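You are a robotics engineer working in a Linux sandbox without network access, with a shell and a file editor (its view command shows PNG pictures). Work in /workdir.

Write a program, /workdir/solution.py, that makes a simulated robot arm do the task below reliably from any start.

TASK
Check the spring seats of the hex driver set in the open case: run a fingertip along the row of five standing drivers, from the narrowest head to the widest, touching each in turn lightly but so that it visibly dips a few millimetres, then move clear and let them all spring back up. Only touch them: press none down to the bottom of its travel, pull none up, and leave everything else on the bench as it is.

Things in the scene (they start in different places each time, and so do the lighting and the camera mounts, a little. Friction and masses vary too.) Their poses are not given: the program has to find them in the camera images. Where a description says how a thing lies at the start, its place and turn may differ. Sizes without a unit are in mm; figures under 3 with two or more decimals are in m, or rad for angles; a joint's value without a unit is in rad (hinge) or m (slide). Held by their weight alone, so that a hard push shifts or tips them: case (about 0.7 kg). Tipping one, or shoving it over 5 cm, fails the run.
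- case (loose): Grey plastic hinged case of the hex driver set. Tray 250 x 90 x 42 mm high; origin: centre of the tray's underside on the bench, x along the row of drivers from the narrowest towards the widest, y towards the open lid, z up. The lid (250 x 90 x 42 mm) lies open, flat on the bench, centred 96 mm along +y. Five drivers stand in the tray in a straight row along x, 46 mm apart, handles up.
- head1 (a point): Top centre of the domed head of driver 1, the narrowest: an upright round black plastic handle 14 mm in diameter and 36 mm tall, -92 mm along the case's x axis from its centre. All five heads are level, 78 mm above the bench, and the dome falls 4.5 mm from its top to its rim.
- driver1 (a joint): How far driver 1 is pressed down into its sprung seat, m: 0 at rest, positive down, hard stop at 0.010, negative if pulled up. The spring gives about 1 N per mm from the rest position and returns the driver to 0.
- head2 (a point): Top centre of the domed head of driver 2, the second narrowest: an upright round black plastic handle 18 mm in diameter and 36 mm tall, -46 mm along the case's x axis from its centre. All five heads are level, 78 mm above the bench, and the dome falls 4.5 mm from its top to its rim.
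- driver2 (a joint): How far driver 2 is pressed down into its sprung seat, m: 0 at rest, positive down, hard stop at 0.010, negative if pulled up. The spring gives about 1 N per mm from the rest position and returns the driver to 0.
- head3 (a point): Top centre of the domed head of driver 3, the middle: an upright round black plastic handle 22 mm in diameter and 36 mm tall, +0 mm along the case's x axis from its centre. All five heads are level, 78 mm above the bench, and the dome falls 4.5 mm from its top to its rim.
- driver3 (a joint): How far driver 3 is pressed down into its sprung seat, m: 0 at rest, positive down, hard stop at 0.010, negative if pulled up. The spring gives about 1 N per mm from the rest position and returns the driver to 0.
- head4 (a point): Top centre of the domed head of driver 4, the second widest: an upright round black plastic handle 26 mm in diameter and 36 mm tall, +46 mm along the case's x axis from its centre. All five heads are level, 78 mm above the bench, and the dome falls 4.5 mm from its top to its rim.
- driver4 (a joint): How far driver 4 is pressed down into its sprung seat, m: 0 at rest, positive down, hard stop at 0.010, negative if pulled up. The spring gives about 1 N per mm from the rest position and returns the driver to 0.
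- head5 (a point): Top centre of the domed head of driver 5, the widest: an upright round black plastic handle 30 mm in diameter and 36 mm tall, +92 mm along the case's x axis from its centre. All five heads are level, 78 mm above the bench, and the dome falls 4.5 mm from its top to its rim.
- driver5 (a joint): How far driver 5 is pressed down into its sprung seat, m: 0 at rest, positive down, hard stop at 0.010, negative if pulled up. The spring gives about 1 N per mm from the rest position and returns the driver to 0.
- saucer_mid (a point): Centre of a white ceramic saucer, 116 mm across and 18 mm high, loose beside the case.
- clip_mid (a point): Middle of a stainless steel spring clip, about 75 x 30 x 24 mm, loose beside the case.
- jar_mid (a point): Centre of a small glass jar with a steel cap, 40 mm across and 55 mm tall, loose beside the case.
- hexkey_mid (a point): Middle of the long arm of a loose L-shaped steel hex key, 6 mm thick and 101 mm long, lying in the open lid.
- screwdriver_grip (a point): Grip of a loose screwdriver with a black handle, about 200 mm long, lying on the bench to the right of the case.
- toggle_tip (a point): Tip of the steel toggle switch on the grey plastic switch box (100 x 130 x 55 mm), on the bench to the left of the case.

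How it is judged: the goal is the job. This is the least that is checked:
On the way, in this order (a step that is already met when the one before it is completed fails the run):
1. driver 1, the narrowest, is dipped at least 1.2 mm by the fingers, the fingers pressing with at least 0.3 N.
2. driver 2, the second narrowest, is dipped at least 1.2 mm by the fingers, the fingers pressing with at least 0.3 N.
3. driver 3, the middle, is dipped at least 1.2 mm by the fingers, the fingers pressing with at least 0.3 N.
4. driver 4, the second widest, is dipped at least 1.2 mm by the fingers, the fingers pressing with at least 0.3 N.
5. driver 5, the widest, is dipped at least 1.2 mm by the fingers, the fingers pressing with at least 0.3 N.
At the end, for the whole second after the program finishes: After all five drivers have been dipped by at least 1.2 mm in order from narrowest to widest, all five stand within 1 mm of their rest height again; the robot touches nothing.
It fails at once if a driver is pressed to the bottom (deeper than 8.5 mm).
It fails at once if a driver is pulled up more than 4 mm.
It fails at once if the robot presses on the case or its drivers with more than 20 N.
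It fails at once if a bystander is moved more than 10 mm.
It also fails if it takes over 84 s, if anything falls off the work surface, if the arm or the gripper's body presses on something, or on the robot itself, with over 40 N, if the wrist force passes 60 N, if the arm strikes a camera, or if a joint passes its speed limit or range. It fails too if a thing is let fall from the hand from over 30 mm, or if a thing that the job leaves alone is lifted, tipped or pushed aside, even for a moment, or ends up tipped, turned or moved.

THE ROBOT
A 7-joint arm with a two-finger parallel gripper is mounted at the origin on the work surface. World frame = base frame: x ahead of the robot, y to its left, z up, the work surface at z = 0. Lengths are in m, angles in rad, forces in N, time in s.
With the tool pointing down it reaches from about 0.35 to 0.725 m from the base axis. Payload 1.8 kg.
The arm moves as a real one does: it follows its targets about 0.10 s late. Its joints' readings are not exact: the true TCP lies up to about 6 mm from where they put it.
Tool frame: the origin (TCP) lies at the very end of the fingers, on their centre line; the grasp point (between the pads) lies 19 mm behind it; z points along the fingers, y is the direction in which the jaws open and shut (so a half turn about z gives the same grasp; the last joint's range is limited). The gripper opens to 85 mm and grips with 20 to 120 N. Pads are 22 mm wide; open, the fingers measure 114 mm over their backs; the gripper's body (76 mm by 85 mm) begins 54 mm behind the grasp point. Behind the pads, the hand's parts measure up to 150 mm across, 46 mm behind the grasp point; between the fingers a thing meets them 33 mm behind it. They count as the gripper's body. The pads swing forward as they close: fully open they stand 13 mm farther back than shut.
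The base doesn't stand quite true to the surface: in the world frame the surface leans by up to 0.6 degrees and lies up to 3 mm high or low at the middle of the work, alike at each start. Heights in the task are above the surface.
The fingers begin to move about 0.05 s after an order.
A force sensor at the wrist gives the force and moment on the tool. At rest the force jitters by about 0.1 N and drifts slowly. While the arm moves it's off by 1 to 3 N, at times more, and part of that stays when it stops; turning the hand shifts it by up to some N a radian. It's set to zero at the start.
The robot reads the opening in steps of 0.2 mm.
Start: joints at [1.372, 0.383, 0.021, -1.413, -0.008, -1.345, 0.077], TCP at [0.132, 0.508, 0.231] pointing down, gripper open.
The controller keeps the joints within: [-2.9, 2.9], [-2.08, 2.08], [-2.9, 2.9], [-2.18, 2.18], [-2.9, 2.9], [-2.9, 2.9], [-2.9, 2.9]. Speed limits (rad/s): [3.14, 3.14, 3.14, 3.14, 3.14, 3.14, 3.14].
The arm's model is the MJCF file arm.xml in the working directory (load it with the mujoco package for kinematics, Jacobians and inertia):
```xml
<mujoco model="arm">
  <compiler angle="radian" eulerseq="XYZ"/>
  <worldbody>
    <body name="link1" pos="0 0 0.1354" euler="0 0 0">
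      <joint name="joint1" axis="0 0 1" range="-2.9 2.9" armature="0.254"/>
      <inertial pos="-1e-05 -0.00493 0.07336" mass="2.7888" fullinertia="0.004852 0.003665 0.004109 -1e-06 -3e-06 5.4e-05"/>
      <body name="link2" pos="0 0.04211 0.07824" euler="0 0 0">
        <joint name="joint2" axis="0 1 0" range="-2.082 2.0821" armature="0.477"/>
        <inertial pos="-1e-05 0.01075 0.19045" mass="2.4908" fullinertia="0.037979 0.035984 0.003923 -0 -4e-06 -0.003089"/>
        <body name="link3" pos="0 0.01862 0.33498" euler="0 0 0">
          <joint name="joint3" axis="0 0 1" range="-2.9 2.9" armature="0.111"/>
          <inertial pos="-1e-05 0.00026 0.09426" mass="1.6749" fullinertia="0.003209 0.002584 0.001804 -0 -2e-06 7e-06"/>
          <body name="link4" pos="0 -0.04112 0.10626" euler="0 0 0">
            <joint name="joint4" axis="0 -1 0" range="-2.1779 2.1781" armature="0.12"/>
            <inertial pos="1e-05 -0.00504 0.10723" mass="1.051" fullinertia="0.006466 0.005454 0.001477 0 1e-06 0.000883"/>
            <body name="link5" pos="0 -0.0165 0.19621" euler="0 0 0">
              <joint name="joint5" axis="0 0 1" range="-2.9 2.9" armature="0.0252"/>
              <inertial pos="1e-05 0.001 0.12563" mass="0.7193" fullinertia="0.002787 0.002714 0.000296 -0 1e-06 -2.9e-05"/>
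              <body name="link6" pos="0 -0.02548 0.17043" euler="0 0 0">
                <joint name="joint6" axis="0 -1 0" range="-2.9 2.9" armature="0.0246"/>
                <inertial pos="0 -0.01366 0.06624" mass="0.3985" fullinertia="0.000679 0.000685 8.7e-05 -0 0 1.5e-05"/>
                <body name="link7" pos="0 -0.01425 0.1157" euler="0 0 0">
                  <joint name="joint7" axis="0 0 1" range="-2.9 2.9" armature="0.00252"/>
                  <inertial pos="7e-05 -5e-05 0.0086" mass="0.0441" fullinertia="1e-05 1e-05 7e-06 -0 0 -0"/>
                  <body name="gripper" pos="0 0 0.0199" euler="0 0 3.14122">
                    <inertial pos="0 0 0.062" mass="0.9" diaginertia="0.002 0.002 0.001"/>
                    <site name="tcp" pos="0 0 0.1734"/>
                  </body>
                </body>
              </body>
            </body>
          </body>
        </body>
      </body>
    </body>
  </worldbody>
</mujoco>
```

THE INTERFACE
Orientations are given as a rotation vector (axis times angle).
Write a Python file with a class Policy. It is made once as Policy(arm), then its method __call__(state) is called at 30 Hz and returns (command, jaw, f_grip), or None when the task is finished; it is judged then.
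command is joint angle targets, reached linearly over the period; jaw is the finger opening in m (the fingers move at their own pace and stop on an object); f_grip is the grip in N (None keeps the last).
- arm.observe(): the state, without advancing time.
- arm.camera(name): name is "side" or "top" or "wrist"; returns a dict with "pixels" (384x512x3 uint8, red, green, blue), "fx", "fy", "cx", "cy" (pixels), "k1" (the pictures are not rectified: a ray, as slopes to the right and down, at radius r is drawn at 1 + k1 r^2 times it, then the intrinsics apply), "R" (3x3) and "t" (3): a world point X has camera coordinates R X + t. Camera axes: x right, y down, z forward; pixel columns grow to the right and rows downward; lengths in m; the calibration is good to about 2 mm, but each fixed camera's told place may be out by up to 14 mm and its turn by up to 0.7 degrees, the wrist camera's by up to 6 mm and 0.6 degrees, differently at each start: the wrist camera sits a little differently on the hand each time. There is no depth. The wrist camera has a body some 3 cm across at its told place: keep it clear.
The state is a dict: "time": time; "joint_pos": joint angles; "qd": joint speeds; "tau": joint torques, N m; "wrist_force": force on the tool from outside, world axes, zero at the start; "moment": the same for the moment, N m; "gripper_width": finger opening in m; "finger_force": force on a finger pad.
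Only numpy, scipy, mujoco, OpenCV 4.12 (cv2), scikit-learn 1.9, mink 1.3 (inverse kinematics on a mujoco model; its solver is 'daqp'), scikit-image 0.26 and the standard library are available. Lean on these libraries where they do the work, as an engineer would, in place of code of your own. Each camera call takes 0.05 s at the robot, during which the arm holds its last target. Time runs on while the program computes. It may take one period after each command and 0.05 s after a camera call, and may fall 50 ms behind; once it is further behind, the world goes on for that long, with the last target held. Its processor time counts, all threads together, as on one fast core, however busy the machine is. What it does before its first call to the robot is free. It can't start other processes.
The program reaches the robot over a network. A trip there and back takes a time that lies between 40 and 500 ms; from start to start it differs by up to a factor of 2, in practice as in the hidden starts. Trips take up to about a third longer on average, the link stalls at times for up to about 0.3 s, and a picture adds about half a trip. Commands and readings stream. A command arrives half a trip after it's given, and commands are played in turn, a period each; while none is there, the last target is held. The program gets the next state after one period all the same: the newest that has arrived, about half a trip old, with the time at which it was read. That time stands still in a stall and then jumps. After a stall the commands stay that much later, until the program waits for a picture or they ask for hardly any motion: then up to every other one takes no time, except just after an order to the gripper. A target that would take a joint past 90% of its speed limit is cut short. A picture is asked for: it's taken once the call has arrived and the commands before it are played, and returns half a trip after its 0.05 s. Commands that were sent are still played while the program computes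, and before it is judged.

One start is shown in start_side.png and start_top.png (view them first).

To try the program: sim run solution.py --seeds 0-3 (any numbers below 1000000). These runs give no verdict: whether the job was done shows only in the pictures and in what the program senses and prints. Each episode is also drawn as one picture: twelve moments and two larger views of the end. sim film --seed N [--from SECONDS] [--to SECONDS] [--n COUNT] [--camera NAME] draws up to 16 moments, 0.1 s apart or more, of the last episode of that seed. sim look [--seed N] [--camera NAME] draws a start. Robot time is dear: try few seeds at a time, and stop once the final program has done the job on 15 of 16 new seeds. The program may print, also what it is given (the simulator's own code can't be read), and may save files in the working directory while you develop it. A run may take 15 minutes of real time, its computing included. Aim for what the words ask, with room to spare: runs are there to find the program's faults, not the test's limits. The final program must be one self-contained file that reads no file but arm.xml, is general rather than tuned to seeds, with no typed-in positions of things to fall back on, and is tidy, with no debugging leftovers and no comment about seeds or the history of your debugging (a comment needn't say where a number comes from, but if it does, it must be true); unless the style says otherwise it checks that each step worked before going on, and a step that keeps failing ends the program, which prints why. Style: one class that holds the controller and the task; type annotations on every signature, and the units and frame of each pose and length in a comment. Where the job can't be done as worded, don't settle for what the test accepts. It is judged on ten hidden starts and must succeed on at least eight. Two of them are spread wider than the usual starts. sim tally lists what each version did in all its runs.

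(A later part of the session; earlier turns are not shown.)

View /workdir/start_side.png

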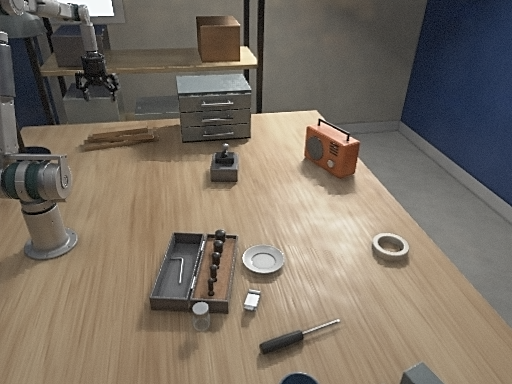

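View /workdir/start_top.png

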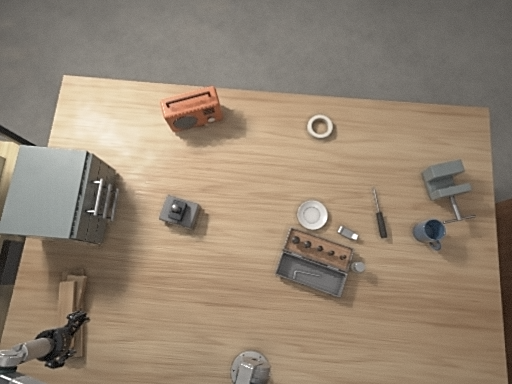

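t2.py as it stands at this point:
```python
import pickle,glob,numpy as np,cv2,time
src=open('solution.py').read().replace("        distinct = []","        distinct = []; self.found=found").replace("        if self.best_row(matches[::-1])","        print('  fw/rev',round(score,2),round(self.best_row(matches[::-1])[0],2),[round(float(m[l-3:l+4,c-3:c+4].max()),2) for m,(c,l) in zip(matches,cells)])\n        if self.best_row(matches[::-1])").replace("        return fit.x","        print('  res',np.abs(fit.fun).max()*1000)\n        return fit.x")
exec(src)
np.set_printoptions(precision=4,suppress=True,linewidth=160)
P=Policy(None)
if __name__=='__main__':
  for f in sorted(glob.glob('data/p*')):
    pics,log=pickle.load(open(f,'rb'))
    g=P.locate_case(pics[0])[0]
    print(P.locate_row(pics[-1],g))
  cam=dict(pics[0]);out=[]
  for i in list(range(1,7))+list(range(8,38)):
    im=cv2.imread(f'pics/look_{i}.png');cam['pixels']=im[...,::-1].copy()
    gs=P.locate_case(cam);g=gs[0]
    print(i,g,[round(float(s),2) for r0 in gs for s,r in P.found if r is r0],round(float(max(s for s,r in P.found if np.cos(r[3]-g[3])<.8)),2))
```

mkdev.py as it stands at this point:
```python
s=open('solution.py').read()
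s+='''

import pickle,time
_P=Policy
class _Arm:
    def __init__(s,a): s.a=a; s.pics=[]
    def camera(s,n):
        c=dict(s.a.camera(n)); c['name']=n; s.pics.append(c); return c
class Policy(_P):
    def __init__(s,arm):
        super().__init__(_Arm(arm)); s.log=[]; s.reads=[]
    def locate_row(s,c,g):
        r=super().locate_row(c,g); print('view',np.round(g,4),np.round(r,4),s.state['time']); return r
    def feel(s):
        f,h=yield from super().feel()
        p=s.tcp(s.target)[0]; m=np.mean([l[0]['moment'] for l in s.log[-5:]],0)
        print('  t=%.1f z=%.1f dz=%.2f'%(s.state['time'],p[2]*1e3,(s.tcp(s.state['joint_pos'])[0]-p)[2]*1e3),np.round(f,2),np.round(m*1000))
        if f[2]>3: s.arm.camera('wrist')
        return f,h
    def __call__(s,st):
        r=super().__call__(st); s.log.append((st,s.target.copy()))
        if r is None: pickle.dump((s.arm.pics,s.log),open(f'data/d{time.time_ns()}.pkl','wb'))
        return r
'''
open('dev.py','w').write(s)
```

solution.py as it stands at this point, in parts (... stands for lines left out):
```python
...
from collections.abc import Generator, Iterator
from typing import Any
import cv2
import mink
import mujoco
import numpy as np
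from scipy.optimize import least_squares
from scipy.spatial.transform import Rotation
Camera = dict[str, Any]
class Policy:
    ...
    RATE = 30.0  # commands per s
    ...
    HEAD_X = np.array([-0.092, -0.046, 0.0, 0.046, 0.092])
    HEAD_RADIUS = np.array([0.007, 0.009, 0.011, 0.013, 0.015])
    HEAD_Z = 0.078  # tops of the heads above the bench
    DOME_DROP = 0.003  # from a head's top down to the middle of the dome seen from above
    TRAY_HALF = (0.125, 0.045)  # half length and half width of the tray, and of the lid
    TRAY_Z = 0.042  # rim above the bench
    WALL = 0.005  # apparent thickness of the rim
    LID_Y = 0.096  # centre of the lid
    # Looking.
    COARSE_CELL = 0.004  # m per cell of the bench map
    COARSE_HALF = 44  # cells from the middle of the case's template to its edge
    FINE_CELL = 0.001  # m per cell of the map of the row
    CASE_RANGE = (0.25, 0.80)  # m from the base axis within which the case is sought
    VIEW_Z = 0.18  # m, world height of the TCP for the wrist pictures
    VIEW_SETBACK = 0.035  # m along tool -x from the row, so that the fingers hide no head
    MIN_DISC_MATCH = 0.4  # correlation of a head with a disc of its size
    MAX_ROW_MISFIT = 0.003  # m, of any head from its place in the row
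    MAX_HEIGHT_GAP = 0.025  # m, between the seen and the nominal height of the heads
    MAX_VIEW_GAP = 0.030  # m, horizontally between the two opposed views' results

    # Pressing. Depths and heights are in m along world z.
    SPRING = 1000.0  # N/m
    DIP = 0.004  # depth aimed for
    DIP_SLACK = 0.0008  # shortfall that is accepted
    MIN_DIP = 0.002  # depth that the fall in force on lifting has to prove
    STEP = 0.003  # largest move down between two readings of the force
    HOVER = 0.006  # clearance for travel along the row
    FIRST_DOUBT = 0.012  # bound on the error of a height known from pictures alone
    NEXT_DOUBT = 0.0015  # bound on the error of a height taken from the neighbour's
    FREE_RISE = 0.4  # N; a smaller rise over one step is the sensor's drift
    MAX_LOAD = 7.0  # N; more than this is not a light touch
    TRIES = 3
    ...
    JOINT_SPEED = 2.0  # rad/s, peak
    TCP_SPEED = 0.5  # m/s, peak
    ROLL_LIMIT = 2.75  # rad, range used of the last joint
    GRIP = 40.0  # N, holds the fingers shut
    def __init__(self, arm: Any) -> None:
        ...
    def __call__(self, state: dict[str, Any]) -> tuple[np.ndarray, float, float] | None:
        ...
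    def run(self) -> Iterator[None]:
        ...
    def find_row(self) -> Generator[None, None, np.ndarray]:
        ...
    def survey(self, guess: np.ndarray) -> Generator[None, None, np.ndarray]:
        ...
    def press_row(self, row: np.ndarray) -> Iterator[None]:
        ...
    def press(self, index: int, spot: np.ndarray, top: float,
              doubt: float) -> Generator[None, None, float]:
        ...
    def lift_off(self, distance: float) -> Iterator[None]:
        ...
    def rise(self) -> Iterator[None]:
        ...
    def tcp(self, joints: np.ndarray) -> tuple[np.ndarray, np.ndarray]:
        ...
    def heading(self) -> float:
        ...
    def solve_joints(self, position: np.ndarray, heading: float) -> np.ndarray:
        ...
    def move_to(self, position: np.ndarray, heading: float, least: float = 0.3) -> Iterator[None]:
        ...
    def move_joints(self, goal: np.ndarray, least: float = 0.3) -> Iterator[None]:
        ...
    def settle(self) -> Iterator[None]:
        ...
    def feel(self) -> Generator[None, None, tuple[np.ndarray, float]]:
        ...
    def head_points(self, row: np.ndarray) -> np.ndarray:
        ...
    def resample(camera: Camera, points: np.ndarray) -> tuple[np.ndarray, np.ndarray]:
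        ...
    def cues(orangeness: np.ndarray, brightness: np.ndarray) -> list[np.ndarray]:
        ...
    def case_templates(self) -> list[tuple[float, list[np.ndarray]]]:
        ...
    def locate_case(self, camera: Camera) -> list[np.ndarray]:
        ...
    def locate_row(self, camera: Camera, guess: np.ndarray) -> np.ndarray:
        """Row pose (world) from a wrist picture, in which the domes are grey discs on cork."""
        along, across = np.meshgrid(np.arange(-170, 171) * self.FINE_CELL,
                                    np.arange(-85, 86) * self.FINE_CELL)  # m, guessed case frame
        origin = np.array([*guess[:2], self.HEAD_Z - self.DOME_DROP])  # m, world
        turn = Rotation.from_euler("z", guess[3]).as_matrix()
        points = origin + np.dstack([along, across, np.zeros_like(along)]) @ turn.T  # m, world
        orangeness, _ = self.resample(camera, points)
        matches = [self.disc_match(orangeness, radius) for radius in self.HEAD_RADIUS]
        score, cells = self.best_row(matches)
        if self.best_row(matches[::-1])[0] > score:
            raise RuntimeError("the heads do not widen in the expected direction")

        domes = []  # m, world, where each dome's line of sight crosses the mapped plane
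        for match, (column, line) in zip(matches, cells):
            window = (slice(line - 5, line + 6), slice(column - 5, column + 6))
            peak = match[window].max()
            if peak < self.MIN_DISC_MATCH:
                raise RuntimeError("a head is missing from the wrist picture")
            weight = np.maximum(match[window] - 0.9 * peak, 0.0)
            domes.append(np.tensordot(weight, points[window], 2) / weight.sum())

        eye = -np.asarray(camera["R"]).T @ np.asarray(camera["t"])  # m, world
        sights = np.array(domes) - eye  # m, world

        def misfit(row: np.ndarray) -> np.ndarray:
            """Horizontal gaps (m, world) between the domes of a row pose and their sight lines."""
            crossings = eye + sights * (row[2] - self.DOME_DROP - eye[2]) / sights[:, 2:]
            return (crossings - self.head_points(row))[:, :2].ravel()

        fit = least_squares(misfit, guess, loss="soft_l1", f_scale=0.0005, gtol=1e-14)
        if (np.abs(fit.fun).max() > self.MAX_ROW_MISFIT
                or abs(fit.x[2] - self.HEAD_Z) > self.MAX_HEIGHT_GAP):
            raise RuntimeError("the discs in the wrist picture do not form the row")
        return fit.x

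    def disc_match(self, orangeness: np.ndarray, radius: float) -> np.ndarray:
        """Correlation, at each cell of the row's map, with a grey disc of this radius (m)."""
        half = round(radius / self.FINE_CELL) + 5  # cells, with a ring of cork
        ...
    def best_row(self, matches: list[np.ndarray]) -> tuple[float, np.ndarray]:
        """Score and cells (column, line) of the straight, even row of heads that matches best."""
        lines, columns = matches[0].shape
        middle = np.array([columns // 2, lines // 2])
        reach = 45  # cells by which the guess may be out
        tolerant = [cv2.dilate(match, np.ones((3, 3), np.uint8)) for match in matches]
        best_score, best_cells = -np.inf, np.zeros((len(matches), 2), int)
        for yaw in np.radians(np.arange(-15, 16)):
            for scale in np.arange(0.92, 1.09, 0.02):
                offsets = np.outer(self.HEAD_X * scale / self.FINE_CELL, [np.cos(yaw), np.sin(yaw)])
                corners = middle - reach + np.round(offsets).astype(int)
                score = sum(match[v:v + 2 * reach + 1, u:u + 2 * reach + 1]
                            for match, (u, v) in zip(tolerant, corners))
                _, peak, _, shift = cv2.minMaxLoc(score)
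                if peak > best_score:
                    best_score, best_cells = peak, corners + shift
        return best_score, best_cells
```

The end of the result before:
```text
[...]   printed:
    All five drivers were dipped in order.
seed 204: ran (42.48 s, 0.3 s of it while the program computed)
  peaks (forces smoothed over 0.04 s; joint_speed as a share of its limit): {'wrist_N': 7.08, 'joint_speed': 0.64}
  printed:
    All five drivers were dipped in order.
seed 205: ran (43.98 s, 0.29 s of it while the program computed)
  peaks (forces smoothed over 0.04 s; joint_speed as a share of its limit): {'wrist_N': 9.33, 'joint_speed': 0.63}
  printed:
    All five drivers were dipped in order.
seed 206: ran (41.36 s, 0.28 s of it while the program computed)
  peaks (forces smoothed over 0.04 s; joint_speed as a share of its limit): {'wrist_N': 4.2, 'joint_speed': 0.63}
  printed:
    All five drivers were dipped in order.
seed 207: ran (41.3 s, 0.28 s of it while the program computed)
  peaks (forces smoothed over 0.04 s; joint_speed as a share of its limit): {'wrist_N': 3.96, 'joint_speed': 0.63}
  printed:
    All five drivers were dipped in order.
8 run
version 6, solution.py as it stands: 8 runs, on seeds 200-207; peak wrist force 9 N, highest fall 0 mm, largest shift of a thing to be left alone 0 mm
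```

```bash
cd /workdir; grep -A8 'seed 20[45]: ran' r1.txt; sim run dev.py --seeds 200; sim run dev.py --seeds 205 | grep -v '^      t='; cat > an6.py <<'E'
from t2 import *
fs=sorted(glob.glob('data/d*'))[-2:]
pics,log=pickle.load(open(fs[1],'rb'))
F=np.array([s['wrist_force'] for s,q in log]);n=np.linalg.norm(F,axis=1)
for k in np.argsort(-n)[:8]: print(log[k][0]['time'],F[k],P.tcp(log[k][0]['joint_pos'])[0],np.abs(log[k][0]['qd']).max())
pics,log=pickle.load(open(fs[0],'rb'))
print(P.locate_case(pics[0]))
ims=[c['pixels'][...,::-1] for c in pics[:3]]
im=pics[1]['pixels'].astype(np.float32);ch=(im[...,0]-im[...,2])/(im.sum(2)+15)
big=np.hstack([cv2.resize(np.clip(x,0,255).astype(np.uint8)[60:260,70:420],(768,439),interpolation=cv2.INTER_CUBIC) for x in (im[...,::-1],np.dstack([ch*900]*3))])
cv2.imwrite('m.png',np.vstack([np.hstack(ims),big]))
E
python an6.py
```

View /workdir/m.png

```text
seed 204: ran (42.48 s, 0.3 s of it while the program computed)
  peaks (forces smoothed over 0.04 s; joint_speed as a share of its limit): {'wrist_N': 7.08, 'joint_speed': 0.64}
  printed:
    Driver 1: pressed with 3.5 N, released 3.7 N.
    Driver 2: pressed with 3.6 N, released 3.8 N.
    Driver 3: pressed with 3.3 N, released 3.4 N.
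    Driver 4: pressed with 3.8 N, released 3.9 N.
    Driver 5: pressed with 4.1 N, released 4.3 N.
    All five drivers were dipped in order.
seed 205: ran (43.98 s, 0.29 s of it while the program computed)
  peaks (forces smoothed over 0.04 s; joint_speed as a share of its limit): {'wrist_N': 9.33, 'joint_speed': 0.63}
  printed:
    Driver 1: pressed with 3.5 N, released 4.0 N.
    Driver 2: pressed with 3.5 N, released 3.9 N.
    Driver 3: pressed with 3.4 N, released 3.8 N.
    Driver 4: pressed with 3.5 N, released 3.5 N.
    Driver 5: pressed with 3.8 N, released 3.9 N.
    All five drivers were dipped in order.
seed 200: ran (15.87 s, 0.32 s of it while the program computed)
  peaks (forces smoothed over 0.04 s; joint_speed as a share of its limit): {'wrist_N': 3.1, 'joint_speed': 0.64}
  printed:
    A guess at the case was not confirmed: the discs in the wrist picture do not form the row.
    A guess at the case was not confirmed: a head is missing from the wrist picture.
    A guess at the case was not confirmed: the heads do not widen in the expected direction.
    Stopped: the row of drivers was not found.
seed 200 drawn, picture: /workdir/pics/film_34_200.png
1 run
seed 205: ran (45.69 s, 0.29 s of it while the program computed)
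  peaks (forces smoothed over 0.04 s; joint_speed as a share of its limit): {'wrist_N': 9.33, 'joint_speed': 0.63}
  printed:
    view [ 0.6017 -0.1677  0.078   4.5379] [ 0.5904 -0.1758  0.0782  4.5465] 6.425
    view [ 0.5904 -0.1758  0.0782  4.5465] [ 0.5977 -0.1707  0.0745  4.5453] 10.0833
    Driver 1: pressed with 3.5 N, released 3.7 N.
    Driver 2: pressed with 3.6 N, released 3.8 N.
    Driver 3: pressed with 3.5 N, released 3.7 N.
    Driver 4: pressed with 3.8 N, released 3.9 N.
    Driver 5: pressed with 3.6 N, released 3.6 N.
    All five drivers were dipped in order.
seed 205 drawn, picture: /workdir/pics/film_35_205.png
1 run
1.7833 [11.2614 -7.3744 -0.1781] [0.2955 0.4339 0.2332] 0.3292245486270914
1.7917 [ 9.3843 -6.2617  3.688 ] [0.2965 0.4337 0.2336] 0.20495716781559353
1.7917 [ 9.3843 -6.2617  3.688 ] [0.2965 0.4337 0.2336] 0.20495716781559353
1.7917 [ 9.3843 -6.2617  3.688 ] [0.2965 0.4337 0.2336] 0.20495716781559353
1.7917 [ 9.3843 -6.2617  3.688 ] [0.2965 0.4337 0.2336] 0.20495716781559353
1.7917 [ 9.3843 -6.2617  3.688 ] [0.2965 0.4337 0.2336] 0.20495716781559353
1.7917 [ 9.3843 -6.2617  3.688 ] [0.2965 0.4337 0.2336] 0.20495716781559353
1.7917 [ 9.3843 -6.2617  3.688 ] [0.2965 0.4337 0.2336] 0.20495716781559353
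[array([ 0.6506, -0.0244,  0.078 ,  4.9742]), array([ 0.6714, -0.064 ,  0.078 ,  5.236 ]), array([0.6617, 0.0123, 0.078 , 4.5379])]
```

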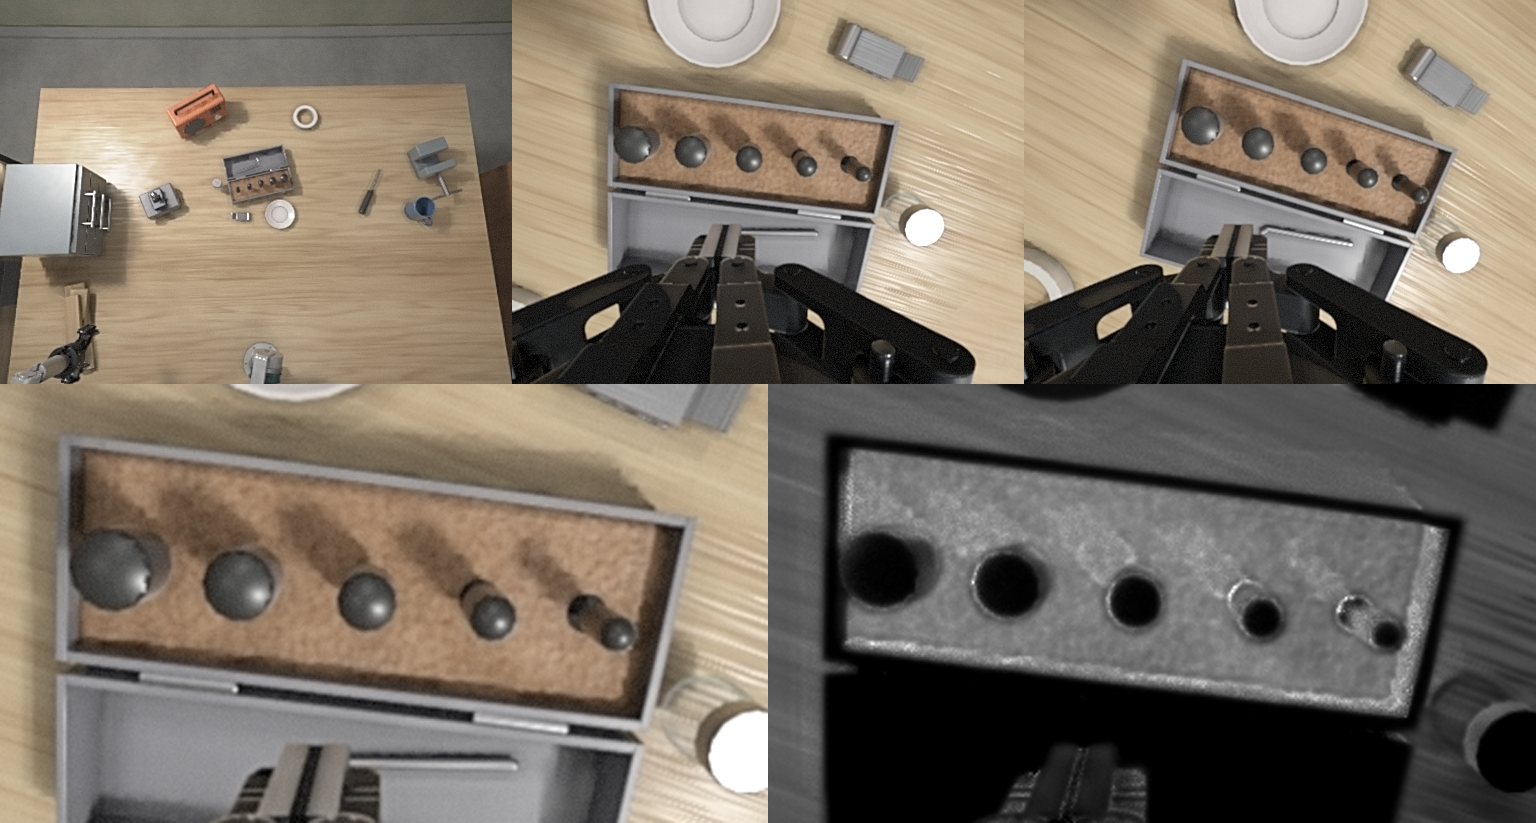

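```bash
cd /workdir; cat > an7.py <<'E'
import pickle,glob,numpy as np
np.set_printoptions(precision=4,suppress=True,linewidth=160)
exec(open('solution.py').read().replace("        if (np.abs(fit.fun)","        print(fit.x,(fit.fun*1000).round(1),cells.tolist(),[round(float(m[l-5:l+6,c-5:c+6].max()),2) for m,(c,l) in zip(matches,cells)])\n        if (np.abs(fit.fun)"))
P=Policy(None)
fs=sorted(glob.glob('data/d*'))
pics,log=pickle.load(open(fs[-1],'rb'))
for s,q in log[30:62:2]: print(round(s['time'],2),round(q[0],3),round(s['joint_pos'][0],3),round(s['qd'][0],2),np.round(s['wrist_force'],1))
for f in fs:
    pics,log=pickle.load(open(f,'rb'));g=P.locate_case(pics[0])[0];print(f)
    for c in pics[1:3]:
        try: g=P.locate_row(c,g)
        except RuntimeError as e: print(e)
E
python an7.py; sim film --seed 205 --from 1.4 --to 2.2 --n 4 --camera top
```

```text
1.5 0.971 1.211 -0.53 [0.8 0.1 1.3]
1.5 0.91 1.211 -0.53 [0.8 0.1 1.3]
1.5 0.846 1.211 -0.53 [0.8 0.1 1.3]
1.7 0.779 1.085 -0.76 [0.3 1.2 1. ]
1.78 0.71 1.053 -0.17 [11.3 -7.4 -0.2]
1.79 0.64 1.051 -0.2 [ 9.4 -6.3  3.7]
1.79 0.569 1.051 -0.2 [ 9.4 -6.3  3.7]
1.79 0.498 1.051 -0.2 [ 9.4 -6.3  3.7]
2.03 0.428 0.886 -1.01 [4.8 0.2 1.8]
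2.12 0.359 0.823 -0.41 [ 5.5 -4.2  0.7]
2.19 0.291 0.797 -0.51 [-1.  -0.5  0.6]
2.23 0.225 0.777 -0.63 [-5.3  3.2 -4.3]
2.32 0.162 0.701 -1.13 [ 5.4 -0.9 -1.9]
2.39 0.102 0.613 -1.21 [ 1.1 -1.   1.1]
2.45 0.046 0.551 -1.08 [-1.5 -0.3  4.9]
2.52 -0.006 0.481 -0.9 [ 2.5  1.3 -0.9]
data/d1799214064087749014.pkl
[ 0.6456 -0.0869  0.0752  1.0629] [-0.  -0.6 -0.1  0.5  0.1  0.2  0.4  0.1 -0.3 -0.4] [[85, 88], [131, 89], [177, 90], [223, 91], [269, 92]] [0.86, 0.92, 0.96, 0.98, 0.78]
[ 0.645  -0.0868  0.0797  1.0639] [-0.1 -0.1  0.4  0.6 -0.2 -0.3 -0.4 -0.8  0.3  0.4] [[78, 85], [124, 85], [170, 85], [216, 85], [262, 85]] [0.88, 0.94, 0.96, 0.97, 0.82]
data/d1799214078956175718.pkl
[ 0.6072 -0.068   0.0719  4.1004] [ 0.1 -0.2 -0.2 -0.1 -0.1  0.4  0.6  0.8 -0.2 -0.8] [[77, 93], [122, 93], [167, 93], [212, 93], [257, 93]] [0.93, 0.93, 0.96, 0.96, 0.71]
[ 0.6081 -0.0682  0.0666  4.1071] [ 0.1  0.3  0.2  0.  -0.4 -0.5 -0.7 -0.6  0.9  1.2] [[82, 87], [126, 87], [170, 87], [214, 87], [258, 87]] [0.89, 0.94, 0.96, 0.97, 0.8]
data/d1799214195147551002.pkl
[ 0.6457 -0.087   0.0748  1.0636] [-0.1 -0.6 -0.1  0.4  0.1  0.2  0.3  0.2 -0.3 -0.4] [[85, 88], [131, 89], [177, 90], [223, 91], [269, 92]] [0.86, 0.92, 0.96, 0.98, 0.79]
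[ 0.645  -0.0867  0.0795  1.0624] [-0.2  0.   0.5  0.3 -0.1 -0.2 -0.4 -0.6  0.2  0.4] [[78, 85], [124, 85], [170, 85], [216, 85], [262, 85]] [0.88, 0.94, 0.96, 0.97, 0.81]
data/d1799214244104969484.pkl
[ 0.4469 -0.1533  0.0749  1.2954] [ 0.3 -0.  -0.1  0.6 -0.4 -0.5 -0.1 -0.7  0.3  0.6] [[88, 85], [133, 84], [178, 83], [223, 82], [268, 81]] [0.86, 0.92, 0.95, 0.97, 0.77]
[ 0.4434 -0.1563  0.0745  1.2949] [-0.1  0.1  0.1  0.3  0.1 -0.5 -0.1 -0.6 -0.   0.6] [[76, 86], [121, 86], [166, 86], [211, 86], [256, 86]] [0.88, 0.92, 0.94, 0.97, 0.76]
data/d1799214246135708513.pkl
[ 0.6673 -0.0517  0.081   4.4752] [-0.   0.1  0.1 -0.3 -0.2 -0.1  0.1  0.8 -0.  -0.2] [[60, 91], [107, 87], [154, 84], [201, 81], [248, 77]] [0.93, 0.92, 0.95, 0.95, 0.75]
[ 0.6614 -0.0521  0.0775  4.4775] [-0.   0.1  0.3  0.3 -0.4 -0.6 -0.  -0.7  0.1  0.8] [[79, 79], [125, 79], [171, 79], [217, 79], [263, 79]] [0.79, 0.91, 0.93, 0.96, 0.84]
data/d1799214655816292144.pkl
[0.6235 0.0619 0.0754 5.1116] [-0.4  0.1  0.6  0.3  0.  -0.8  0.2 -0.3 -0.3  0.5] [[57, 100], [102, 99], [147, 97], [192, 95], [237, 94]] [0.87, 0.91, 0.94, 0.96, 0.75]
[0.6327 0.0506 0.0746 5.1175] [-0.4  0.4  0.1 -0.2  0.6 -0.4  0.1 -0.1 -0.4  0.3] [[93, 89], [138, 89], [183, 89], [228, 89], [273, 89]] [0.89, 0.92, 0.94, 0.96, 0.76]
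data/d1799214711989051876.pkl
[ 0.5623 -0.0911  0.0792  1.6309] [ 0.  -0.  -0.1  0.5  0.1 -0.2 -0.  -0.8 -0.   0.4] [[94, 78], [140, 81], [186, 83], [232, 85], [278, 88]] [0.9, 0.91, 0.94, 0.96, 0.77]
[ 0.5601 -0.0944  0.0788  1.6315] [-0.2 -0.1  0.1  0.6  0.1 -0.1  0.2 -0.8 -0.2  0.3] [[74, 87], [120, 87], [166, 87], [212, 87], [258, 87]] [0.9, 0.91, 0.94, 0.97, 0.78]
data/d1799214841111474560.pkl
[ 0.6591 -0.0133  0.0711  4.9252] [-0.2  0.3  0.1  0.1  0.2 -0.9  0.2 -0.6 -0.3  3. ] [[73, 100], [117, 97], [161, 95], [205, 93], [249, 90]] [0.86, 0.93, 0.95, 0.96, 0.75]
the discs in the wrist picture do not form the row
[ 0.6588 -0.0139  0.0736  4.93  ] [-0.1  0.2 -0.1  0.1  0.2 -0.7  0.1 -0.6 -0.2  1.2] [[72, 100], [117, 97], [162, 95], [207, 93], [252, 90]] [0.51, 0.94, 0.94, 0.96, 0.95]
data/d1799214891970294388.pkl
[ 0.5904 -0.1758  0.0782  4.5465] [ 0.  -0.1 -0.1  0.   0.1  0.1 -0.   0.2  0.  -0.2] [[87, 75], [133, 75], [179, 75], [225, 75], [271, 75]] [0.91, 0.94, 0.96, 0.97, 0.72]
[ 0.5977 -0.1707  0.0745  4.5453] [-0.   0.   0.1  0.3  0.  -0.2 -0.  -0.9  0.   0.6] [[74, 91], [119, 91], [164, 91], [209, 91], [254, 91]] [0.84, 0.93, 0.97, 0.97, 0.81]
picture: /workdir/pics/part_18_205.png
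```

```bash
cd /workdir; python - <<'E'
s=open('solution.py').read()
def rep(a,b):
    global s
    assert s.count(a)==1,a
    s=s.replace(a,b)
rep('''        fit = least_squares(misfit, guess, loss="soft_l1", f_scale=0.0005, gtol=1e-14)
        if (np.abs(fit.fun).max() > self.MAX_ROW_MISFIT
                or abs(fit.x[2] - self.HEAD_Z) > self.MAX_HEIGHT_GAP):
''','''        # An end head can blend with the grey wall behind it, so one outlier is tolerated.
        rough = least_squares(misfit, guess).x
        fit = least_squares(misfit, rough, loss="cauchy", f_scale=0.0007, gtol=1e-14)
        gaps = np.sort(np.linalg.norm(fit.fun.reshape(-1, 2), axis=1))  # m
        if gaps[-2] > self.MAX_ROW_MISFIT or abs(fit.x[2] - self.HEAD_Z) > self.MAX_HEIGHT_GAP:
''')
rep("# m, of any head from its place in the row","# m, of all heads but one from their places in the row")
rep("MIN_DISC_MATCH = 0.4 ","MIN_DISC_MATCH = 0.3 ")
rep("np.arange(-85, 86)","np.arange(-110, 111)")
rep("reach = 45 ","reach = 55 ")
rep("np.radians(np.arange(-15, 16))","np.radians(np.arange(-27, 28, 1.5))")
open('solution.py','w').write(s)
E
cat > t4.py <<'E'
import pickle,glob,numpy as np,cv2,time
from solution import Policy
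np.set_printoptions(precision=1,suppress=True,linewidth=160)
P=Policy(None);rng=np.random.default_rng(0);N=bad=0
for f in sorted(glob.glob('data/*.pkl')):
    pics,log=pickle.load(open(f,'rb'));g=P.locate_case(pics[0])[0]
    vs=pics[1:3] if '/d' in f else [pics[3],pics[-1]]
    if len(pics)==4: vs=pics[1:]
    for c in vs:
        r=P.locate_row(c,g);E=[];fail=[]
        for k in range(12):
            d=dict(c);im=c['pixels']/255.
            im=(im*rng.uniform(.4,1.5)*rng.uniform(.88,1.12,3))**rng.uniform(.8,1.2)
            d['pixels']=np.clip(im*255+rng.normal(0,3,im.shape),0,255).astype(np.uint8)
            gg=r+[*rng.uniform(-.033,.033,2),0,rng.uniform(-.35,.35)];N+=1
            try: E.append(np.abs(P.head_points(P.locate_row(d,gg))-P.head_points(r)).max(0)*1e3)
            except RuntimeError as e: fail.append(str(e));bad+=1
        try: P.locate_row(c,r+[0,0,0,np.pi]);flip='FLIP ACCEPTED'
        except RuntimeError: flip=''
        print(f[-10:],r*1e3,np.max(E,0),fail,flip)
print(bad,N)
t=time.process_time();P.locate_row(c,g);print(time.process_time()-t)
E
python t4.py
```

```text
749014.pkl [ 645.6  -86.9   75.1 1062.6] [0.2 0.3 0.7] [] 
749014.pkl [ 645.   -86.7   79.8 1064.2] [0.4 0.2 2.3] [] 
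175718.pkl [ 607.3  -67.9   71.2 4098.5] [0.7 0.5 2. ] [] 
175718.pkl [ 608.   -68.6   67.8 4107.7] [0.2 0.3 0.7] [] 
551002.pkl [ 645.7  -86.9   74.7 1063.4] [0.1 0.1 0.7] [] 
551002.pkl [ 645.   -86.7   79.4 1062.4] [0.4 0.1 1.5] [] 
969484.pkl [ 446.9 -153.2   75.  1295.5] [0.2 0.3 1.6] [] 
969484.pkl [ 443.4 -156.3   74.3 1294.6] [1.1 0.3 2.2] [] 
708513.pkl [ 667.3  -51.7   81.1 4475.2] [0.3 0.4 2.2] [] 
708513.pkl [ 661.5  -52.3   78.  4477.8] [0.2 0.3 0.9] [] 
292144.pkl [ 623.5   61.9   75.4 5111.6] [0.2 0.6 1.5] [] 
292144.pkl [ 632.8   50.6   74.8 5117.4] [0.3 0.4 1.1] [] 
051876.pkl [ 562.3  -91.1   79.3 1630.9] [0.4 0.3 1.4] [] 
051876.pkl [ 560.1  -94.4   78.8 1631.6] [0.4 0.2 1.7] [] 
474560.pkl [ 658.9  -13.7   72.6 4924. ] [0.8 0.4 1.4] [] 
474560.pkl [ 658.7  -14.3   74.5 4929.2] [0.3 0.3 2. ] [] 
474560.pkl [ 658.4  -13.5   73.5 4935.6] [0.4 0.4 2.3] [] 
294388.pkl [ 590.4 -175.8   78.2 4546.5] [0.3 0.2 1.6] [] 
294388.pkl [ 597.7 -170.7   74.3 4545. ] [0.2 0.5 1.3] [] 
794752.pkl [ 471.5 -107.2   76.  3669.7] [0.3 0.4 0.7] [] 
794752.pkl [ 473.1 -101.1   73.3 3673.1] [0.3 0.3 0.9] [] 
969917.pkl [ 555.7   13.2   74.  3179.4] [0.3 0.8 2.5] [] 
969917.pkl [ 561.8   12.7   76.6 3188.7] [0.3 0.7 1.3] [] 
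0 276
0.041658283999996826
```

```bash
cd /workdir; sim run solution.py --seeds 300-307 > r2.txt; grep -v drawn r2.txt | grep -v -e 'Driver .: pressed' -e printed; sim tally | tail -1
```

```text
seed 300: ran (42.43 s, 0.29 s of it while the program computed)
  peaks (forces smoothed over 0.04 s; joint_speed as a share of its limit): {'wrist_N': 4.16, 'joint_speed': 0.64}
    All five drivers were dipped in order.
seed 301: ran (42.37 s, 0.3 s of it while the program computed)
  peaks (forces smoothed over 0.04 s; joint_speed as a share of its limit): {'wrist_N': 4.07, 'joint_speed': 0.64}
    All five drivers were dipped in order.
seed 302: ran (43.66 s, 0.29 s of it while the program computed)
  peaks (forces smoothed over 0.04 s; joint_speed as a share of its limit): {'wrist_N': 4.19, 'joint_speed': 0.64}
    All five drivers were dipped in order.
seed 303: ran (41.43 s, 0.32 s of it while the program computed)
  peaks (forces smoothed over 0.04 s; joint_speed as a share of its limit): {'wrist_N': 4.23, 'joint_speed': 0.64}
    All five drivers were dipped in order.
seed 304: ran (43.9 s, 0.25 s of it while the program computed)
  peaks (forces smoothed over 0.04 s; joint_speed as a share of its limit): {'wrist_N': 10.69, 'joint_speed': 0.64}
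    All five drivers were dipped in order.
seed 305: ran (41.98 s, 0.26 s of it while the program computed)
  peaks (forces smoothed over 0.04 s; joint_speed as a share of its limit): {'wrist_N': 4.52, 'joint_speed': 0.64}
    All five drivers were dipped in order.
seed 306: ran (42.01 s, 0.28 s of it while the program computed)
  peaks (forces smoothed over 0.04 s; joint_speed as a share of its limit): {'wrist_N': 10.99, 'joint_speed': 0.64}
    All five drivers were dipped in order.
seed 307: ran (40.98 s, 0.28 s of it while the program computed)
  peaks (forces smoothed over 0.04 s; joint_speed as a share of its limit): {'wrist_N': 6.96, 'joint_speed': 0.64}
    All five drivers were dipped in order.
8 run
version 7, solution.py as it stands: 8 runs, on seeds 300-307; peak wrist force 11 N, highest fall 0 mm, largest shift of a thing to be left alone 0 mm
```

```bash
cd /workdir; sim run solution.py --seeds 308-315 > r3.txt; grep -v drawn r3.txt | grep -v -e 'Driver .: pressed' -e printed; sim tally | tail -1
cat r2.txt r3.txt | grep -o 'with [0-9.]* N, released [0-9.]*' | awk '{print $2,$5}' | python -c "
import sys,numpy as np;a=np.loadtxt(sys.stdin);print(len(a),a.min(0),a.max(0))"
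python - <<'E'
import cv2,glob,numpy as np
fs=[glob.glob(f'pics/film_*_{s}.png')[0] for s in range(300,316)]
im=[cv2.resize(cv2.imread(f)[675:,:600],(400,304)) for f in fs]
cv2.imwrite('m.png',np.vstack([np.hstack(im[i:i+4]) for i in range(0,16,4)]))
E
python mkdev.py; sim run dev.py --seeds 306 | head -2; python - <<'E'
import pickle,glob,numpy as np
from solution import Policy
P=Policy(None)
pics,log=pickle.load(open(sorted(glob.glob('data/d*'))[-1],'rb'))
n=np.array([np.linalg.norm(s['wrist_force']) for s,q in log]);k=n.argmax()
for s,q in log[k-8:k+6:2]: print(round(s['time'],2),P.tcp(s['joint_pos'])[0].round(3),np.abs(s['qd']).max().round(2),np.round(s['wrist_force'],1))
print('max low',max(x for x,(s,q) in zip(n,log) if P.tcp(s['joint_pos'])[0][2]<.1))
E
awk 'length>101' solution.py; sed -n 60,185p solution.py
```

View /workdir/m.png

```text
seed 308: ran (40.88 s, 0.33 s of it while the program computed)
  peaks (forces smoothed over 0.04 s; joint_speed as a share of its limit): {'wrist_N': 4.13, 'joint_speed': 0.64}
    All five drivers were dipped in order.
seed 309: ran (42.8 s, 0.33 s of it while the program computed)
  peaks (forces smoothed over 0.04 s; joint_speed as a share of its limit): {'wrist_N': 4.11, 'joint_speed': 0.64}
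    All five drivers were dipped in order.
seed 310: ran (40.9 s, 0.32 s of it while the program computed)
  peaks (forces smoothed over 0.04 s; joint_speed as a share of its limit): {'wrist_N': 4.26, 'joint_speed': 0.64}
    All five drivers were dipped in order.
seed 311: ran (41.81 s, 0.31 s of it while the program computed)
  peaks (forces smoothed over 0.04 s; joint_speed as a share of its limit): {'wrist_N': 4.1, 'joint_speed': 0.64}
    All five drivers were dipped in order.
seed 312: ran (43.63 s, 0.29 s of it while the program computed)
  peaks (forces smoothed over 0.04 s; joint_speed as a share of its limit): {'wrist_N': 4.01, 'joint_speed': 0.64}
    All five drivers were dipped in order.
seed 313: ran (42.18 s, 0.28 s of it while the program computed)
  peaks (forces smoothed over 0.04 s; joint_speed as a share of its limit): {'wrist_N': 4.36, 'joint_speed': 0.63}
    All five drivers were dipped in order.
seed 314: ran (42.68 s, 0.28 s of it while the program computed)
  peaks (forces smoothed over 0.04 s; joint_speed as a share of its limit): {'wrist_N': 4.3, 'joint_speed': 0.64}
    All five drivers were dipped in order.
seed 315: ran (42.18 s, 0.28 s of it while the program computed)
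  peaks (forces smoothed over 0.04 s; joint_speed as a share of its limit): {'wrist_N': 4.13, 'joint_speed': 0.64}
    All five drivers were dipped in order.
8 run
version 7, solution.py as it stands: 16 runs, on seeds 300-315; peak wrist force 11 N, highest fall 0 mm, largest shift of a thing to be left alone 0 mm
80 [3.3 3.1] [4.1 4.4]
seed 306: ran (43.38 s, 0.28 s of it while the program computed)
  peaks (forces smoothed over 0.04 s; joint_speed as a share of its limit): {'wrist_N': 10.99, 'joint_speed': 0.64}
1.6 [0.281 0.444 0.231] 0.81 [-3.5  2.1 -0.3]
1.82 [0.355 0.387 0.231] 0.84 [ 2.1 -0.8 -3.5]
1.87 [0.368 0.374 0.234] 0.15 [ 6.3 -6.4  4.3]
1.96 [0.352 0.39  0.23 ] 0.79 [-5.5  3.1  1. ]
2.01 [0.356 0.387 0.23 ] 0.78 [-10.2   7.3  -2.9]
2.08 [0.402 0.342 0.232] 1.23 [ 0.8 -2.7  2.9]
2.14 [0.425 0.309 0.232] 1.07 [ 0.8 -6.8  0.6]
max low 4.668561962159508
    MAX_LOAD = 7.0  # N; more than this is not a light touch
    TRIES = 3

    # Moving.
    JOINT_SPEED = 2.0  # rad/s, peak
    TCP_SPEED = 0.5  # m/s, peak
    ROLL_LIMIT = 2.75  # rad, range used of the last joint
    GRIP = 40.0  # N, holds the fingers shut

    def __init__(self, arm: Any) -> None:
        self.arm = arm
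        self.model = mujoco.MjModel.from_xml_path("arm.xml")
        self.config = mink.Configuration(self.model)
        self.templates = self.case_templates()
        self.state: dict[str, Any] = {}
        self.target = np.zeros(7)  # rad, joint targets
        self.home = np.zeros(7)  # rad, joints at the start
        self.task = self.run()

    def __call__(self, state: dict[str, Any]) -> tuple[np.ndarray, float, float] | None:
        self.state = state
        try:
            next(self.task)
        except StopIteration:
            return None
        return self.target.copy(), 0.0, self.GRIP

    # ---- The task ----

    def run(self) -> Iterator[None]:
        """Do the job; end clear of the heads whether it worked or not."""
        self.home = np.array(self.state["joint_pos"], dtype=float)
        self.target = self.home.copy()
        try:
            row = yield from self.find_row()
            yield from self.press_row(row)
            outcome = "All five drivers were dipped in order."
        except RuntimeError as error:
            outcome = f"Stopped: {error}."
        try:
            yield from self.rise()
        except RuntimeError as error:
            outcome += f" Could not move clear: {error}."
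        print(outcome)

    def find_row(self) -> Generator[None, None, np.ndarray]:
        """Return the row pose (world), as guessed from above and confirmed from close by."""
        guesses = self.locate_case(self.arm.camera("top"))
        facing = self.home.copy()  # swing round before reaching out, past the tall things
        facing[0] = np.arctan2(guesses[0][1], guesses[0][0])
        yield from self.move_joints(facing)
        for guess in guesses:
            try:
                return (yield from self.survey(guess))
            except RuntimeError as error:
                print(f"A guess at the case was not confirmed: {error}.")
        raise RuntimeError("the row of drivers was not found")

    def survey(self, guess: np.ndarray) -> Generator[None, None, np.ndarray]:
        """Refine a row pose (world) from two wrist pictures taken half a turn apart.

        The horizontal error of the camera's mount turns with the hand and cancels in the mean.
        """
        # The last joint's angle is about bearing - heading. Keep it where both views are in range.
        bearing = np.arctan2(guess[1], guess[0])  # rad, world
        roll = (bearing - guess[3] + np.pi / 2) % np.pi  # rad; lays the row across the picture
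        roll = np.clip(roll, np.pi - self.ROLL_LIMIT, self.ROLL_LIMIT)
        rolls = sorted((roll, roll - np.pi), key=abs, reverse=True)
        views = []
        for heading in bearing - np.array(rolls):  # rad, world direction of tool x
            ahead = np.array([np.cos(heading), np.sin(heading)])
            spot = guess[:2] - self.VIEW_SETBACK * ahead  # m, world
            yield from self.move_to(np.array([*spot, self.VIEW_Z]), heading)
            yield from self.settle()
            guess = self.locate_row(self.arm.camera("wrist"), guess)
            views.append(guess)
        if np.linalg.norm(views[0][:2] - views[1][:2]) > self.MAX_VIEW_GAP:
            raise RuntimeError("the two wrist pictures disagree")
        if self.state["gripper_width"] > 0.002:  # m
            raise RuntimeError("the fingers did not shut")
        row = np.mean(views, axis=0)
        row[2] = (row[2] + self.HEAD_Z) / 2  # the seen and the nominal height err independently
        return row

    def press_row(self, row: np.ndarray) -> Iterator[None]:
        """Dip each head of a row pose (world), narrowest first, looking again after a failure."""
        top, doubt = row[2], self.FIRST_DOUBT  # m, world height of the heads and its error bound
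        for index in range(len(self.HEAD_X)):
            for attempt in range(1, self.TRIES + 1):
                try:
                    top = yield from self.press(index, self.head_points(row)[index, :2], top, doubt)
                    doubt = self.NEXT_DOUBT
                    break
                except RuntimeError as error:
                    if attempt == self.TRIES:
                        raise RuntimeError(f"driver {index + 1} keeps failing: {error}") from error
                    print(f"Driver {index + 1}: {error}; looking again.")
                    yield from self.rise()
                    row = yield from self.survey(row)
                    top, doubt = row[2], self.FIRST_DOUBT

    def press(self, index: int, spot: np.ndarray, top: float,
              doubt: float) -> Generator[None, None, float]:
        """Dip the head at spot (m, world x y), whose top is within doubt of top (m, world z).

        Returns the world height (m) at which the top was felt. The force is read only at rest,
        between steps too short to bottom the spring, so the link's delay cannot cause overshoot.
        """
        heading = self.heading()
        yield from self.move_to(np.array([*spot, top + doubt + self.HOVER]), heading, least=0.9)
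        yield from self.move_to(np.array([*spot, top + doubt]), heading, least=0.7)
        free, height = yield from self.feel()  # N, world, with nothing touched; m, world z
        load = np.zeros(3)  # N, world, from the head
        for _ in range(int((2 * doubt + self.DIP) / self.STEP) + 2):
            step = min(self.STEP, self.DIP - load[2] / self.SPRING)  # m
            yield from self.move_to(np.array([*spot, height - step]), heading, least=0.5)
            force, height = yield from self.feel()
            load = force - free
            if np.linalg.norm(load) > self.MAX_LOAD:
                raise RuntimeError(f"the finger met {np.linalg.norm(load):.1f} N")
            if load[2] > (self.DIP - self.DIP_SLACK) * self.SPRING:
                break
            if load[2] < self.FREE_RISE:
                free, load = force, np.zeros(3)
        else:
            raise RuntimeError("no spring was felt")
```

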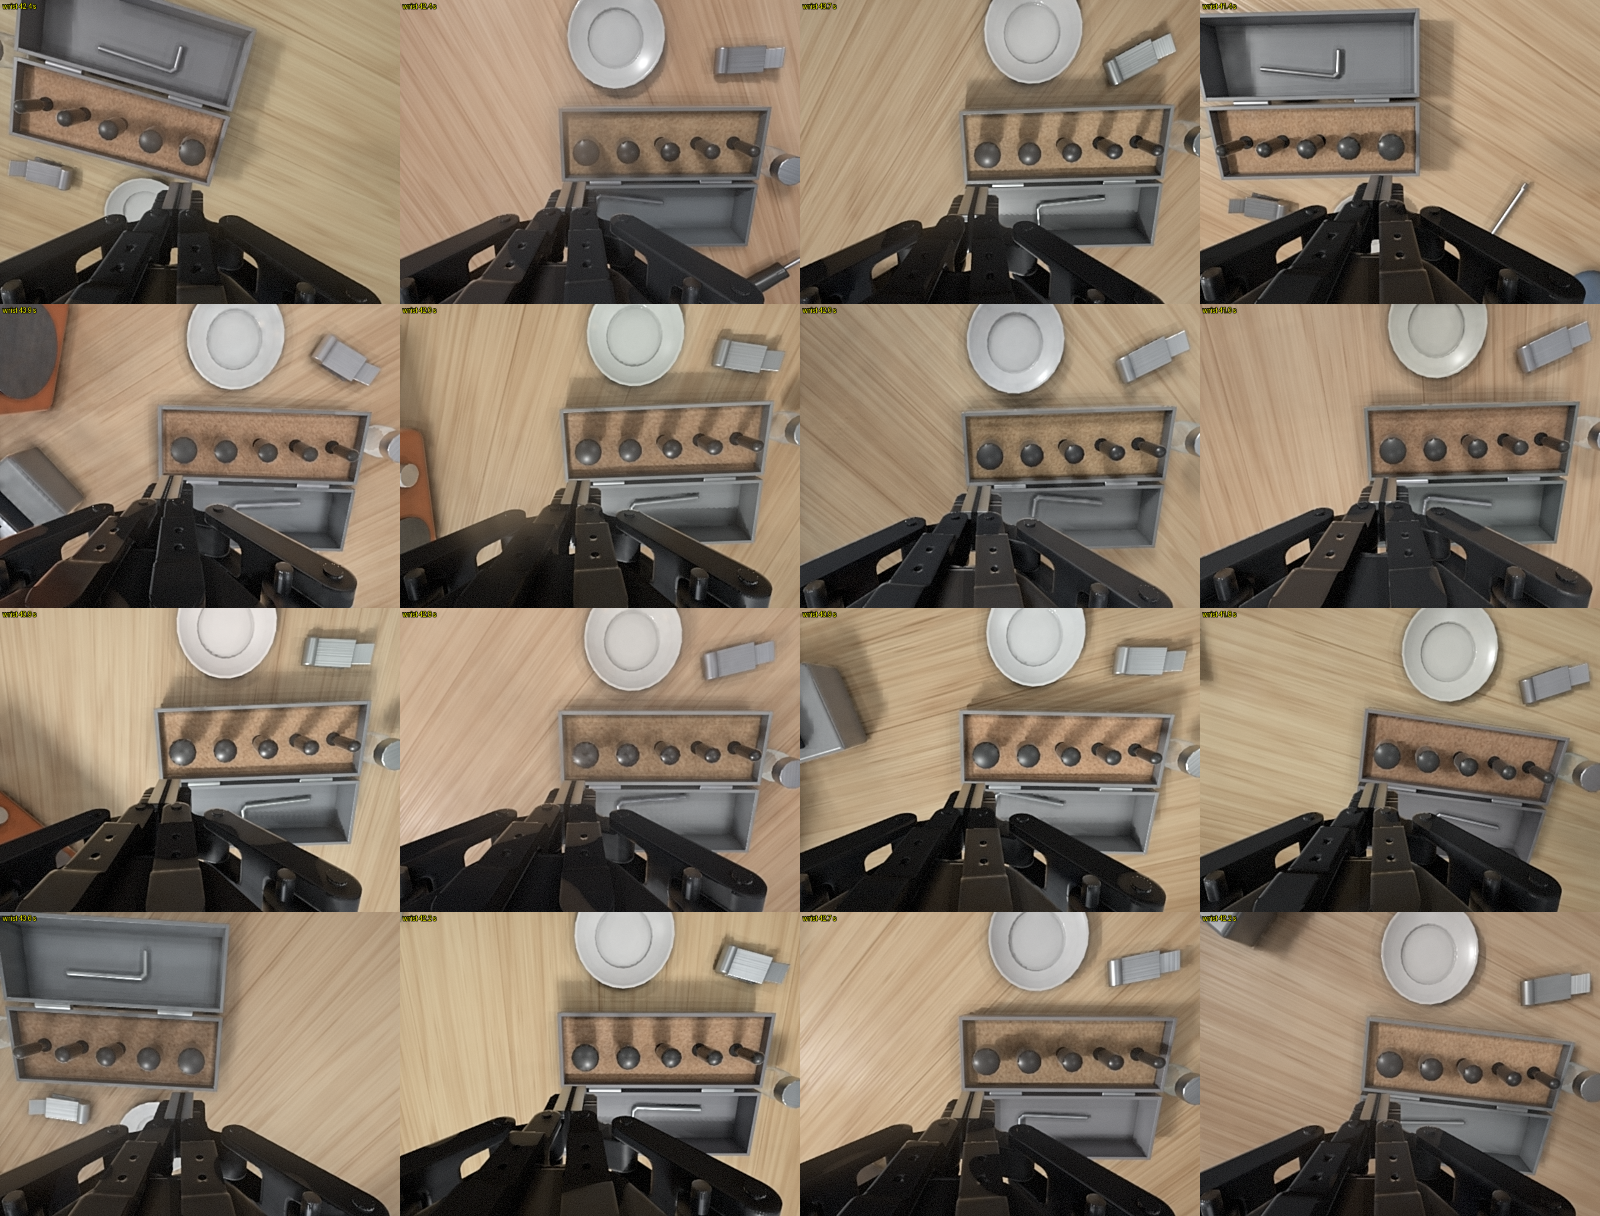

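```bash
cd /workdir; f=$(sim film --seed 306 --from 1.7 --to 2.1 --n 4 --camera top | awk '{print $NF}'); cp $f /tmp/chk.png; mkdir -p dev; mv an*.py t[1-4].py probe.py dev.py mkdev.py v4.py r?.txt films.txt m.png data dev/; rm -rf __pycache__; ls; sim tally | tail -3
```

View /tmp/chk.png

```text
arm.xml
dev
pics
solution.py
start_side.png
start_top.png
version 6, solution.py: 8 runs, on seeds 200-207; peak wrist force 9 N, highest fall 0 mm, largest shift of a thing to be left alone 0 mm
version 7, solution.py as it stands: 16 runs, on seeds 300-315; peak wrist force 11 N, highest fall 0 mm, largest shift of a thing to be left alone 0 mm
version 8, dev.py: 1 runs, on seeds 306; peak wrist force 11 N, highest fall 0 mm, largest shift of a thing to be left alone 0 mm
```

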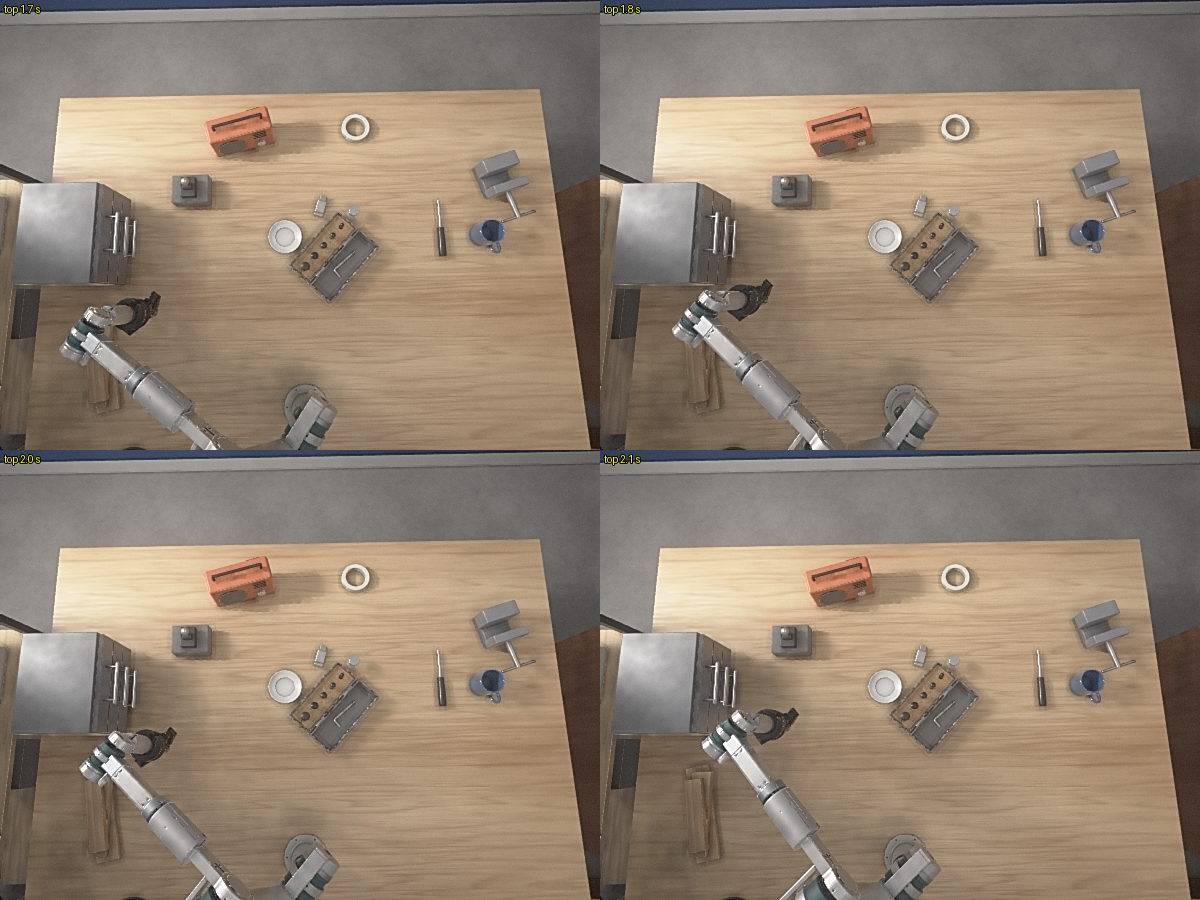

